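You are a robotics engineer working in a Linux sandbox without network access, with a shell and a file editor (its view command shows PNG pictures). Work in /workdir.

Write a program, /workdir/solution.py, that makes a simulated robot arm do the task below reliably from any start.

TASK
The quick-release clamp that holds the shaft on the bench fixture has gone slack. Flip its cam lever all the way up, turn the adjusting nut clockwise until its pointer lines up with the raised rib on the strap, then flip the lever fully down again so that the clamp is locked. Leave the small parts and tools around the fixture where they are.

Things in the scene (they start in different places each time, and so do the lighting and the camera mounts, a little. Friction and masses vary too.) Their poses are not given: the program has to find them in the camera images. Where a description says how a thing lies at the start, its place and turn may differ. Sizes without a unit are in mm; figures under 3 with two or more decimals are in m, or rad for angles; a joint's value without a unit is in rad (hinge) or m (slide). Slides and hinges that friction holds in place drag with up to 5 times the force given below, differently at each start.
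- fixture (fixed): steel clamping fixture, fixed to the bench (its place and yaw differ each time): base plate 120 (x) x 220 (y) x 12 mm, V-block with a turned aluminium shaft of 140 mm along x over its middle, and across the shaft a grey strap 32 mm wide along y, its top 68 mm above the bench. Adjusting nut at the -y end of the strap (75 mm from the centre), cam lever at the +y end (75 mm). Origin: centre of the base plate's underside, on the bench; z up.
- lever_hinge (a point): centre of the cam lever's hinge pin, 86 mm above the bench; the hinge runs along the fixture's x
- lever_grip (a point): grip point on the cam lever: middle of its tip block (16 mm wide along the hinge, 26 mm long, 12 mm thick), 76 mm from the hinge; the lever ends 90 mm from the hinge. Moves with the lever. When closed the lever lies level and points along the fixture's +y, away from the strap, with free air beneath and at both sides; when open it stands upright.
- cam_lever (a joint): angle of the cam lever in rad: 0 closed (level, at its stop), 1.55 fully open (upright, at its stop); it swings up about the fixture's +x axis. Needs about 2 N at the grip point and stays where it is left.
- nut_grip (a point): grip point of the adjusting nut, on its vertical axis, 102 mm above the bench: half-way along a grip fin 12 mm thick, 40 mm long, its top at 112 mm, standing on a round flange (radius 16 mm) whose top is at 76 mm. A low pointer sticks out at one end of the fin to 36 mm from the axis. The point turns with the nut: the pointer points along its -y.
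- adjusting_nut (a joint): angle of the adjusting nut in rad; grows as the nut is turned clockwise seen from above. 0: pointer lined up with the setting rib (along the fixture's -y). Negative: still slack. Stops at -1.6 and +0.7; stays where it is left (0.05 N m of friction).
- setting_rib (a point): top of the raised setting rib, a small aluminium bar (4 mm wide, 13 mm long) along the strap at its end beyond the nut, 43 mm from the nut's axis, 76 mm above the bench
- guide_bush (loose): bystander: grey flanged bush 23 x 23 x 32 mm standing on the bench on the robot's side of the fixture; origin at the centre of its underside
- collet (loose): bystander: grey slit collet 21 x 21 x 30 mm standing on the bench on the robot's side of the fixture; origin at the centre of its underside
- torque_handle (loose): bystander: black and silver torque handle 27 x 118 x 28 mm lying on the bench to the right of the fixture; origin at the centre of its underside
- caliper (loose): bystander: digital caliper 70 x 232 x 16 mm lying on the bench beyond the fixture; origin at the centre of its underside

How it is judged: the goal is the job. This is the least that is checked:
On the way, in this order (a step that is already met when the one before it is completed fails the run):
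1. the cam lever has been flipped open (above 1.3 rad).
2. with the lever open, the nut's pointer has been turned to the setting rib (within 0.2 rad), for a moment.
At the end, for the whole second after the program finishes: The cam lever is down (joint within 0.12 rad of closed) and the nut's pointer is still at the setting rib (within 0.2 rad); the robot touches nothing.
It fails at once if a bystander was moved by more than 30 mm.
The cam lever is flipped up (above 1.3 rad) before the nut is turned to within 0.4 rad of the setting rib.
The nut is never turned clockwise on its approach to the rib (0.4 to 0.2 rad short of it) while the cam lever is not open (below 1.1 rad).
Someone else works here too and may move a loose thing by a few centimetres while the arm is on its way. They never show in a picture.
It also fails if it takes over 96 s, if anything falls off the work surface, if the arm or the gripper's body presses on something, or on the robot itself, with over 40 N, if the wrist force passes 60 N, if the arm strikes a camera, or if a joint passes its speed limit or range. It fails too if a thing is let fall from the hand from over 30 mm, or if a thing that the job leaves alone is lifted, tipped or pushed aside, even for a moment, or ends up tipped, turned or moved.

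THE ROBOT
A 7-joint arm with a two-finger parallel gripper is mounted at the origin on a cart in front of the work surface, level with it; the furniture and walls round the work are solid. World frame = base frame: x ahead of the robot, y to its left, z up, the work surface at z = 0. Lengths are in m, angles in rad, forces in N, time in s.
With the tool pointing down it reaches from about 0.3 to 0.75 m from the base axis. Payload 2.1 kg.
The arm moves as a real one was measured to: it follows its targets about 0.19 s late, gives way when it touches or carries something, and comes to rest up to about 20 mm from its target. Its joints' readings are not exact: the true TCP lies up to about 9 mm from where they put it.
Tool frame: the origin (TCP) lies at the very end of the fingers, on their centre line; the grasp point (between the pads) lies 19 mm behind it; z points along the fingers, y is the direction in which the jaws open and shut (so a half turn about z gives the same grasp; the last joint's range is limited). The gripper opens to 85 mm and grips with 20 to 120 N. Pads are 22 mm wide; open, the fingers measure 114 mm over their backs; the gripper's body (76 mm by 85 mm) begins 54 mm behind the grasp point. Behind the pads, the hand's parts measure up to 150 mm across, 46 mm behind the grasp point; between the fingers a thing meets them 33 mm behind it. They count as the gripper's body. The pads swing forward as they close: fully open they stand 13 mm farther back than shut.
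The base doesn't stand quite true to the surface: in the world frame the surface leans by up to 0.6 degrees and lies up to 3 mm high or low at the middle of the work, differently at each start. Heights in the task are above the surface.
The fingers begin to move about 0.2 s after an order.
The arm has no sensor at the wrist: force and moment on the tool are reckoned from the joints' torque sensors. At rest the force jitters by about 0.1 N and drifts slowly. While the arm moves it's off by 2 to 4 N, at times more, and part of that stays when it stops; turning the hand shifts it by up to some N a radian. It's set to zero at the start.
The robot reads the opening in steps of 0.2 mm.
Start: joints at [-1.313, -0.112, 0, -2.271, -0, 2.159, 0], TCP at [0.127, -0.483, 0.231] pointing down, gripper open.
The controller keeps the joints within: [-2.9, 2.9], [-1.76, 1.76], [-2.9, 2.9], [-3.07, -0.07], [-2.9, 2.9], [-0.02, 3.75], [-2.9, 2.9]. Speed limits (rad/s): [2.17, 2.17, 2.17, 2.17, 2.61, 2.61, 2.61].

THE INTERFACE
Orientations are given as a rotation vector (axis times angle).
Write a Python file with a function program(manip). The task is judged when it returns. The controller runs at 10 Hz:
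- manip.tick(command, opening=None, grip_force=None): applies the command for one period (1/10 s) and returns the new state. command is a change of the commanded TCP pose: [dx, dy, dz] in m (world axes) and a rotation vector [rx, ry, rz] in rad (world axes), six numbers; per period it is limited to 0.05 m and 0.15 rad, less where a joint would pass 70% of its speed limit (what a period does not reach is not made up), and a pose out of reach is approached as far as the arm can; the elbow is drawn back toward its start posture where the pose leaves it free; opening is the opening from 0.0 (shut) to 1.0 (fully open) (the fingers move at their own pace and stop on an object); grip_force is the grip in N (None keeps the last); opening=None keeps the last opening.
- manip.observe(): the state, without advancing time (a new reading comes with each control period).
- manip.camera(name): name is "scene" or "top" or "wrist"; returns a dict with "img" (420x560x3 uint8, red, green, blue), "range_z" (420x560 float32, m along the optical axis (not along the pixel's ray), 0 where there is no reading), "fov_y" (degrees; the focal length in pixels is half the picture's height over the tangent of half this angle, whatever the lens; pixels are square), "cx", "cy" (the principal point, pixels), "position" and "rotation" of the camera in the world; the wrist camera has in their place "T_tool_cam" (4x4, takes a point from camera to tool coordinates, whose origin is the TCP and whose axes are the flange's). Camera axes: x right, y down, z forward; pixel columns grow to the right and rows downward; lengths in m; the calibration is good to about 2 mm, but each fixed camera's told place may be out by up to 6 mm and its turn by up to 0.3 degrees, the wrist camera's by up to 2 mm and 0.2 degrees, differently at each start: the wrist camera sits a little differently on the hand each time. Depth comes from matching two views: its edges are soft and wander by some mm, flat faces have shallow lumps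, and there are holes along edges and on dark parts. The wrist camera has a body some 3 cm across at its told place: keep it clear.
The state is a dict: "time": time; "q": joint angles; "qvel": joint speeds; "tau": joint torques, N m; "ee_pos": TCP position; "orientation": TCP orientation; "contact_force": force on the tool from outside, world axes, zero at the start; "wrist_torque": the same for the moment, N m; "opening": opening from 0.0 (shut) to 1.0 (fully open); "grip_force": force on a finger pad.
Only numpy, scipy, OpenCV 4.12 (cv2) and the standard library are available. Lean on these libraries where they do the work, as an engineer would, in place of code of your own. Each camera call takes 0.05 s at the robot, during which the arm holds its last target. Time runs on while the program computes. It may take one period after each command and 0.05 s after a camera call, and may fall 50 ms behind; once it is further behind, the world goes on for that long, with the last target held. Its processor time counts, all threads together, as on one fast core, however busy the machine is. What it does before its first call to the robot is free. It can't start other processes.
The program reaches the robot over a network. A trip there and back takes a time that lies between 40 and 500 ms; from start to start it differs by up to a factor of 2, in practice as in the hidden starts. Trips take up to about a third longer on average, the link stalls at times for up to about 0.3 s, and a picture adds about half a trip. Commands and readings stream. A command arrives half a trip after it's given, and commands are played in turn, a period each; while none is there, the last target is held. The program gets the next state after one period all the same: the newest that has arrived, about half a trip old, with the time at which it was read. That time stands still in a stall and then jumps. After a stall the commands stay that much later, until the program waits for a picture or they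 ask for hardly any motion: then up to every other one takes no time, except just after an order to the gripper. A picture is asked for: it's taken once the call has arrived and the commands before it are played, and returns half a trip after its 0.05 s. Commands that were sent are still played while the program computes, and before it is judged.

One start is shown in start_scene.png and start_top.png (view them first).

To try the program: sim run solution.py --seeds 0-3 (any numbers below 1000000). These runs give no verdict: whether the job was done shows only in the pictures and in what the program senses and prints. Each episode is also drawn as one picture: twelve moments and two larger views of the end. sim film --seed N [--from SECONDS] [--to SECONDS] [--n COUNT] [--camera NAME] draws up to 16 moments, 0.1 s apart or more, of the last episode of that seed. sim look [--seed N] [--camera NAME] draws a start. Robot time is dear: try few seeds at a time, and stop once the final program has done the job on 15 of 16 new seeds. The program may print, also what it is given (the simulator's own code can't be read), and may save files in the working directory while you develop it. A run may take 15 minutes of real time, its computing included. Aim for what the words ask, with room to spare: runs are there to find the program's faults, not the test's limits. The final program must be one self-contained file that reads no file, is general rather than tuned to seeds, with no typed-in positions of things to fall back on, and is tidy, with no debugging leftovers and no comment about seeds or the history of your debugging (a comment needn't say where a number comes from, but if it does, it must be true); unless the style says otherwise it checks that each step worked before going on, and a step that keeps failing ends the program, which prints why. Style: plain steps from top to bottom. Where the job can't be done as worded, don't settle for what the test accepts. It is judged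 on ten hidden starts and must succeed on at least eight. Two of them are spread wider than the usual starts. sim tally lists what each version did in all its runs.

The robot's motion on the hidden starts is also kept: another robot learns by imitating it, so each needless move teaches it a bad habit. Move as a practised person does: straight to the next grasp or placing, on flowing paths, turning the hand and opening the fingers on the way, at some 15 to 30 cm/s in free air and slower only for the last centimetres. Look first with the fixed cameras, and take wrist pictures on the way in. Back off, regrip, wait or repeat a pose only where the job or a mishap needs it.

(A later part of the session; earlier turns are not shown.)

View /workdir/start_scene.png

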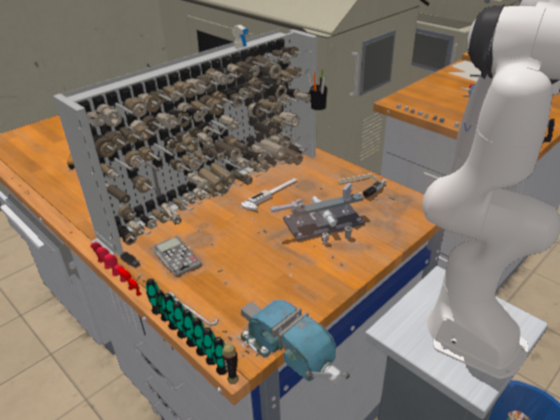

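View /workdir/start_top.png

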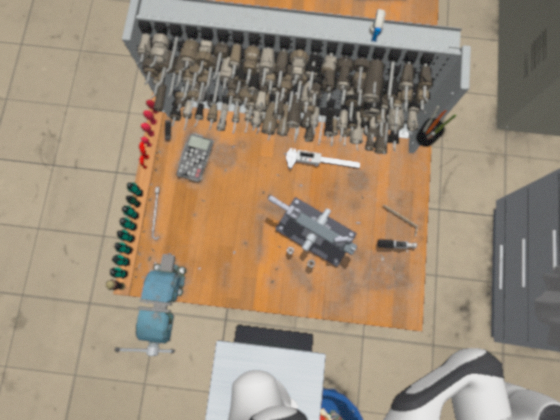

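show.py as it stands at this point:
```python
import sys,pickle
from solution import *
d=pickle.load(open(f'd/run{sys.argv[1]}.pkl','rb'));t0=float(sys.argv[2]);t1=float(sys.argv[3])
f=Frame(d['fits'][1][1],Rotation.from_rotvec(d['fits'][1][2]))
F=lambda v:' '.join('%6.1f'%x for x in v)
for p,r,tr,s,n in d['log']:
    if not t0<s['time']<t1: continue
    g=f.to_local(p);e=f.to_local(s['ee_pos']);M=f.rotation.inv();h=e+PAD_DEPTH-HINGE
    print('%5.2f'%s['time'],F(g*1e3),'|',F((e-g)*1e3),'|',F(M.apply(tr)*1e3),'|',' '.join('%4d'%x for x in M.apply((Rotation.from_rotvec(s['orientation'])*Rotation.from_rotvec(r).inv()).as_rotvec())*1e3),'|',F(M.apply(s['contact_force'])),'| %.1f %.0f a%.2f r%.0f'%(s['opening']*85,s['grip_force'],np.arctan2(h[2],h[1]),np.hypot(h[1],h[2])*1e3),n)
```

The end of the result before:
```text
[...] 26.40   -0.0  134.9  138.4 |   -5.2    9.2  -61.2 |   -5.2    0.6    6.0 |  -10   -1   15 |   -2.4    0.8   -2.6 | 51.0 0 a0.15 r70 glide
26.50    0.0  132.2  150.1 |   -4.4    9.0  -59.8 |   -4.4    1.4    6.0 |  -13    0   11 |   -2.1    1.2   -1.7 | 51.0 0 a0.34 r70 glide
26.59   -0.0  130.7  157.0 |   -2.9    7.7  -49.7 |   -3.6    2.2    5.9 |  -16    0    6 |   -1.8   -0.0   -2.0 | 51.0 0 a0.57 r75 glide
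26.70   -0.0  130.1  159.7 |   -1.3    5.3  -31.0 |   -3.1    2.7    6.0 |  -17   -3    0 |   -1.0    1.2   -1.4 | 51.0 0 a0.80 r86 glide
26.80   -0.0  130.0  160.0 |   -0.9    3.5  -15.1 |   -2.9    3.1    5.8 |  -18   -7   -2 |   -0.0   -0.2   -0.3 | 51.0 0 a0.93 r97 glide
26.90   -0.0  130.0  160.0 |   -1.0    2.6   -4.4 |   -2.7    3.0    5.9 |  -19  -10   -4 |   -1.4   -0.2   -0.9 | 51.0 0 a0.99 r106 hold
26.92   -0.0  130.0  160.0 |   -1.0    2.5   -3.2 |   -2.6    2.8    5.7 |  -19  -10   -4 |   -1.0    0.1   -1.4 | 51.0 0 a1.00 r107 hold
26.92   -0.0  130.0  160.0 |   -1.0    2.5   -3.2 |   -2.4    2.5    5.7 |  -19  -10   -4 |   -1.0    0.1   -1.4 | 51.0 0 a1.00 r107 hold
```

View /workdir/pics/film_9_0.png

```bash
cd /workdir; python3 show.py 0 13.1 16; cat > pics.py <<'E'
import sys,pickle,numpy as np,cv2
rows=[]
for k in sys.argv[1:]:
    d=pickle.load(open(f'd/run{k}.pkl','rb'));r=[cv2.resize(c['img'][...,::-1],(400,300)) for _,n,c,s in d['pics'] if n=='wrist'][:6]
    rows.append(np.hstack(r+[np.zeros((300,400,3),'u1')]*(6-len(r))))
cv2.imwrite('a.png',np.vstack(rows))
E
python3 pics.py 0
```

View /workdir/a.png

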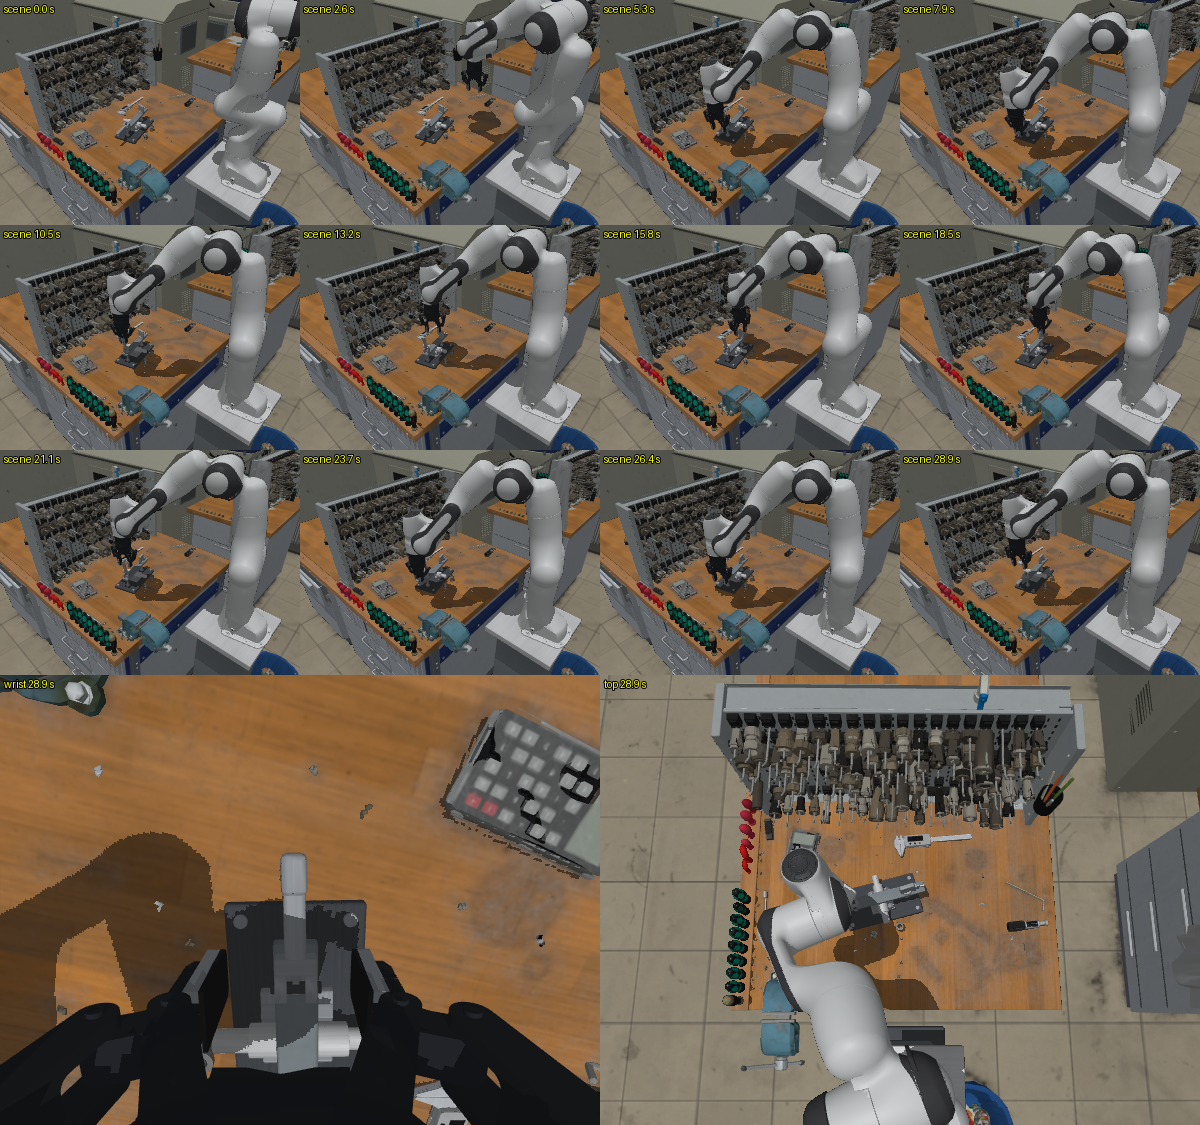

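```text
13.15   -0.0  -20.9  141.1 |   -2.5   35.2    2.5 |    0.3   -1.8    7.3 |   -4    3 -396 |   -1.2    2.0   -1.2 | 51.0 0 a2.24 r98 glide
13.24   -0.0  -31.7  140.9 |   -3.0   36.2    3.4 |    0.7   -1.8    7.0 |   -5    2 -409 |   -4.1    1.6   -1.7 | 51.0 0 a2.31 r105 glide
13.35   -0.0  -42.5  140.6 |   -3.5   35.4    4.6 |    1.3   -2.0    6.5 |   -5    0 -401 |   -4.3    2.5    0.0 | 51.0 0 a2.38 r113 glide
13.44   -0.0  -53.2  140.4 |   -4.0   36.1    5.8 |    1.9   -2.0    5.8 |   -5   -2 -410 |   -5.9    4.3   -0.8 | 51.0 0 a2.43 r121 glide
13.55   -0.0  -62.4  140.2 |   -4.3   33.4    6.9 |    2.5   -2.2    5.0 |   -6   -5 -383 |   -5.4    2.6   -1.2 | 51.0 0 a2.48 r131 glide
13.64   -0.0  -69.2  140.1 |   -4.3   30.0    7.2 |    3.3   -2.2    3.9 |   -6   -6 -351 |   -7.2   -0.0   -1.6 | 51.0 0 a2.53 r140 glide
13.74   -0.0  -73.2  140.0 |   -4.1   22.9    6.8 |    4.0   -2.3    2.8 |   -7   -7 -282 |   -5.9    0.9   -0.4 | 51.0 0 a2.57 r149 glide
13.85   -0.0  -74.8  140.0 |   -3.6   13.3    5.6 |    4.7   -2.2    1.7 |   -8   -7 -192 |   -8.1    1.6    1.2 | 51.0 0 a2.62 r158 glide
13.94   -0.0  -75.0  140.0 |   -3.1    5.6    4.2 |    5.3   -2.3    0.8 |   -9   -6 -122 |  -10.5    1.1   -0.8 | 51.0 0 a2.65 r164 glide
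14.05   -0.0  -75.0  140.0 |   -2.3   -0.3    2.5 |    5.8   -2.4    0.1 |   -9   -5  -64 |   -8.5    1.2   -0.4 | 51.0 0 a2.68 r168 hold
14.43    0.0  -75.0  139.6 |    1.1   -1.1   -0.9 |    6.2   -2.3   -0.3 |   -8   -2  -15 |   -9.7   -1.0    0.1 | 51.0 0 a2.70 r167 glide
14.53    0.2  -74.9  136.2 |    1.2   -1.0    2.4 |    6.0   -2.2   -0.1 |   -7   -2  -12 |   -9.5   -1.3    0.4 | 51.0 0 a2.70 r167 glide
14.62    0.5  -74.7  128.6 |    1.0   -1.3   10.1 |    5.8   -2.0    0.1 |   -7   -2   -6 |   -9.8   -1.3    0.1 | 51.0 0 a2.70 r167 glide
14.72    1.0  -74.3  118.0 |    0.5   -1.6   20.5 |    5.5   -1.8    0.3 |   -5   -2    0 |  -10.0   -1.3    0.1 | 51.0 0 a2.70 r167 glide
14.82    1.5  -74.0  107.2 |   -0.4   -1.8   30.0 |    5.3   -1.7    0.3 |   -4    0    8 |   -9.2   -1.3    0.7 | 51.0 0 a2.71 r166 glide
14.93    1.9  -73.7   97.8 |   -2.0   -1.7   35.8 |    5.2   -1.5    0.3 |   -1    5   15 |   -8.5   -1.6    0.3 | 51.0 0 a2.72 r165 glide
15.03    2.2  -73.5   90.8 |   -2.8   -1.8   36.1 |    5.2   -1.4    0.4 |    0   10   20 |   -9.0   -0.3    1.0 | 51.0 0 a2.76 r162 glide
15.13    2.4  -73.4   86.8 |   -2.1   -2.2   29.8 |    5.4   -1.3    0.3 |    0   11   23 |  -10.6   -0.4    1.2 | 51.0 0 a2.82 r159 glide
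15.22    2.4  -73.3   85.1 |   -1.4   -2.5   22.2 |    5.6   -1.1    0.2 |    0   12   24 |   -9.1   -1.2    1.0 | 51.0 0 a2.88 r156 glide
15.32    2.4  -73.3   85.0 |   -1.0   -2.6   11.3 |    5.6   -0.8    0.1 |    1   14   23 |   -8.8   -0.8    0.2 | 51.0 0 a2.95 r154 glide
15.43    2.4  -73.3   85.0 |   -0.9   -2.4    3.3 |    5.7   -0.4    0.2 |    1   16   20 |   -9.1   -1.4   -0.9 | 51.0 0 a3.00 r152 arrive/hold
15.53    2.4  -73.3   85.0 |   -0.9   -2.2   -0.4 |    5.9    0.0    0.2 |    2   17   18 |   -9.8   -1.3   -0.7 | 51.0 0 a3.03 r152 arrive/hold
15.62    2.4  -73.3   85.0 |   -0.9   -1.8   -1.5 |    6.0    0.4    0.2 |    2   18   18 |   -8.7   -1.5   -0.3 | 51.0 0 a3.03 r151 grasp/hold
15.72    2.4  -73.3   85.0 |   -0.7   -1.5   -1.5 |    6.0    0.4    0.2 |    2   17   17 |   -8.3   -1.5   -0.0 | 51.0 0 a3.03 r151 grasp/hold
15.82    2.4  -73.3   85.0 |   -0.5   -1.2   -1.5 |    6.0    0.4    0.2 |    2   17   17 |   -8.6   -1.4   -0.4 | 51.0 0 a3.03 r150 grasp/hold
15.93    2.4  -73.3   85.0 |   -0.4   -0.8   -1.4 |    6.0    0.4    0.2 |    2   17   17 |   -8.5   -0.8   -0.5 | 46.4 0 a3.03 r150 grasp/hold
```

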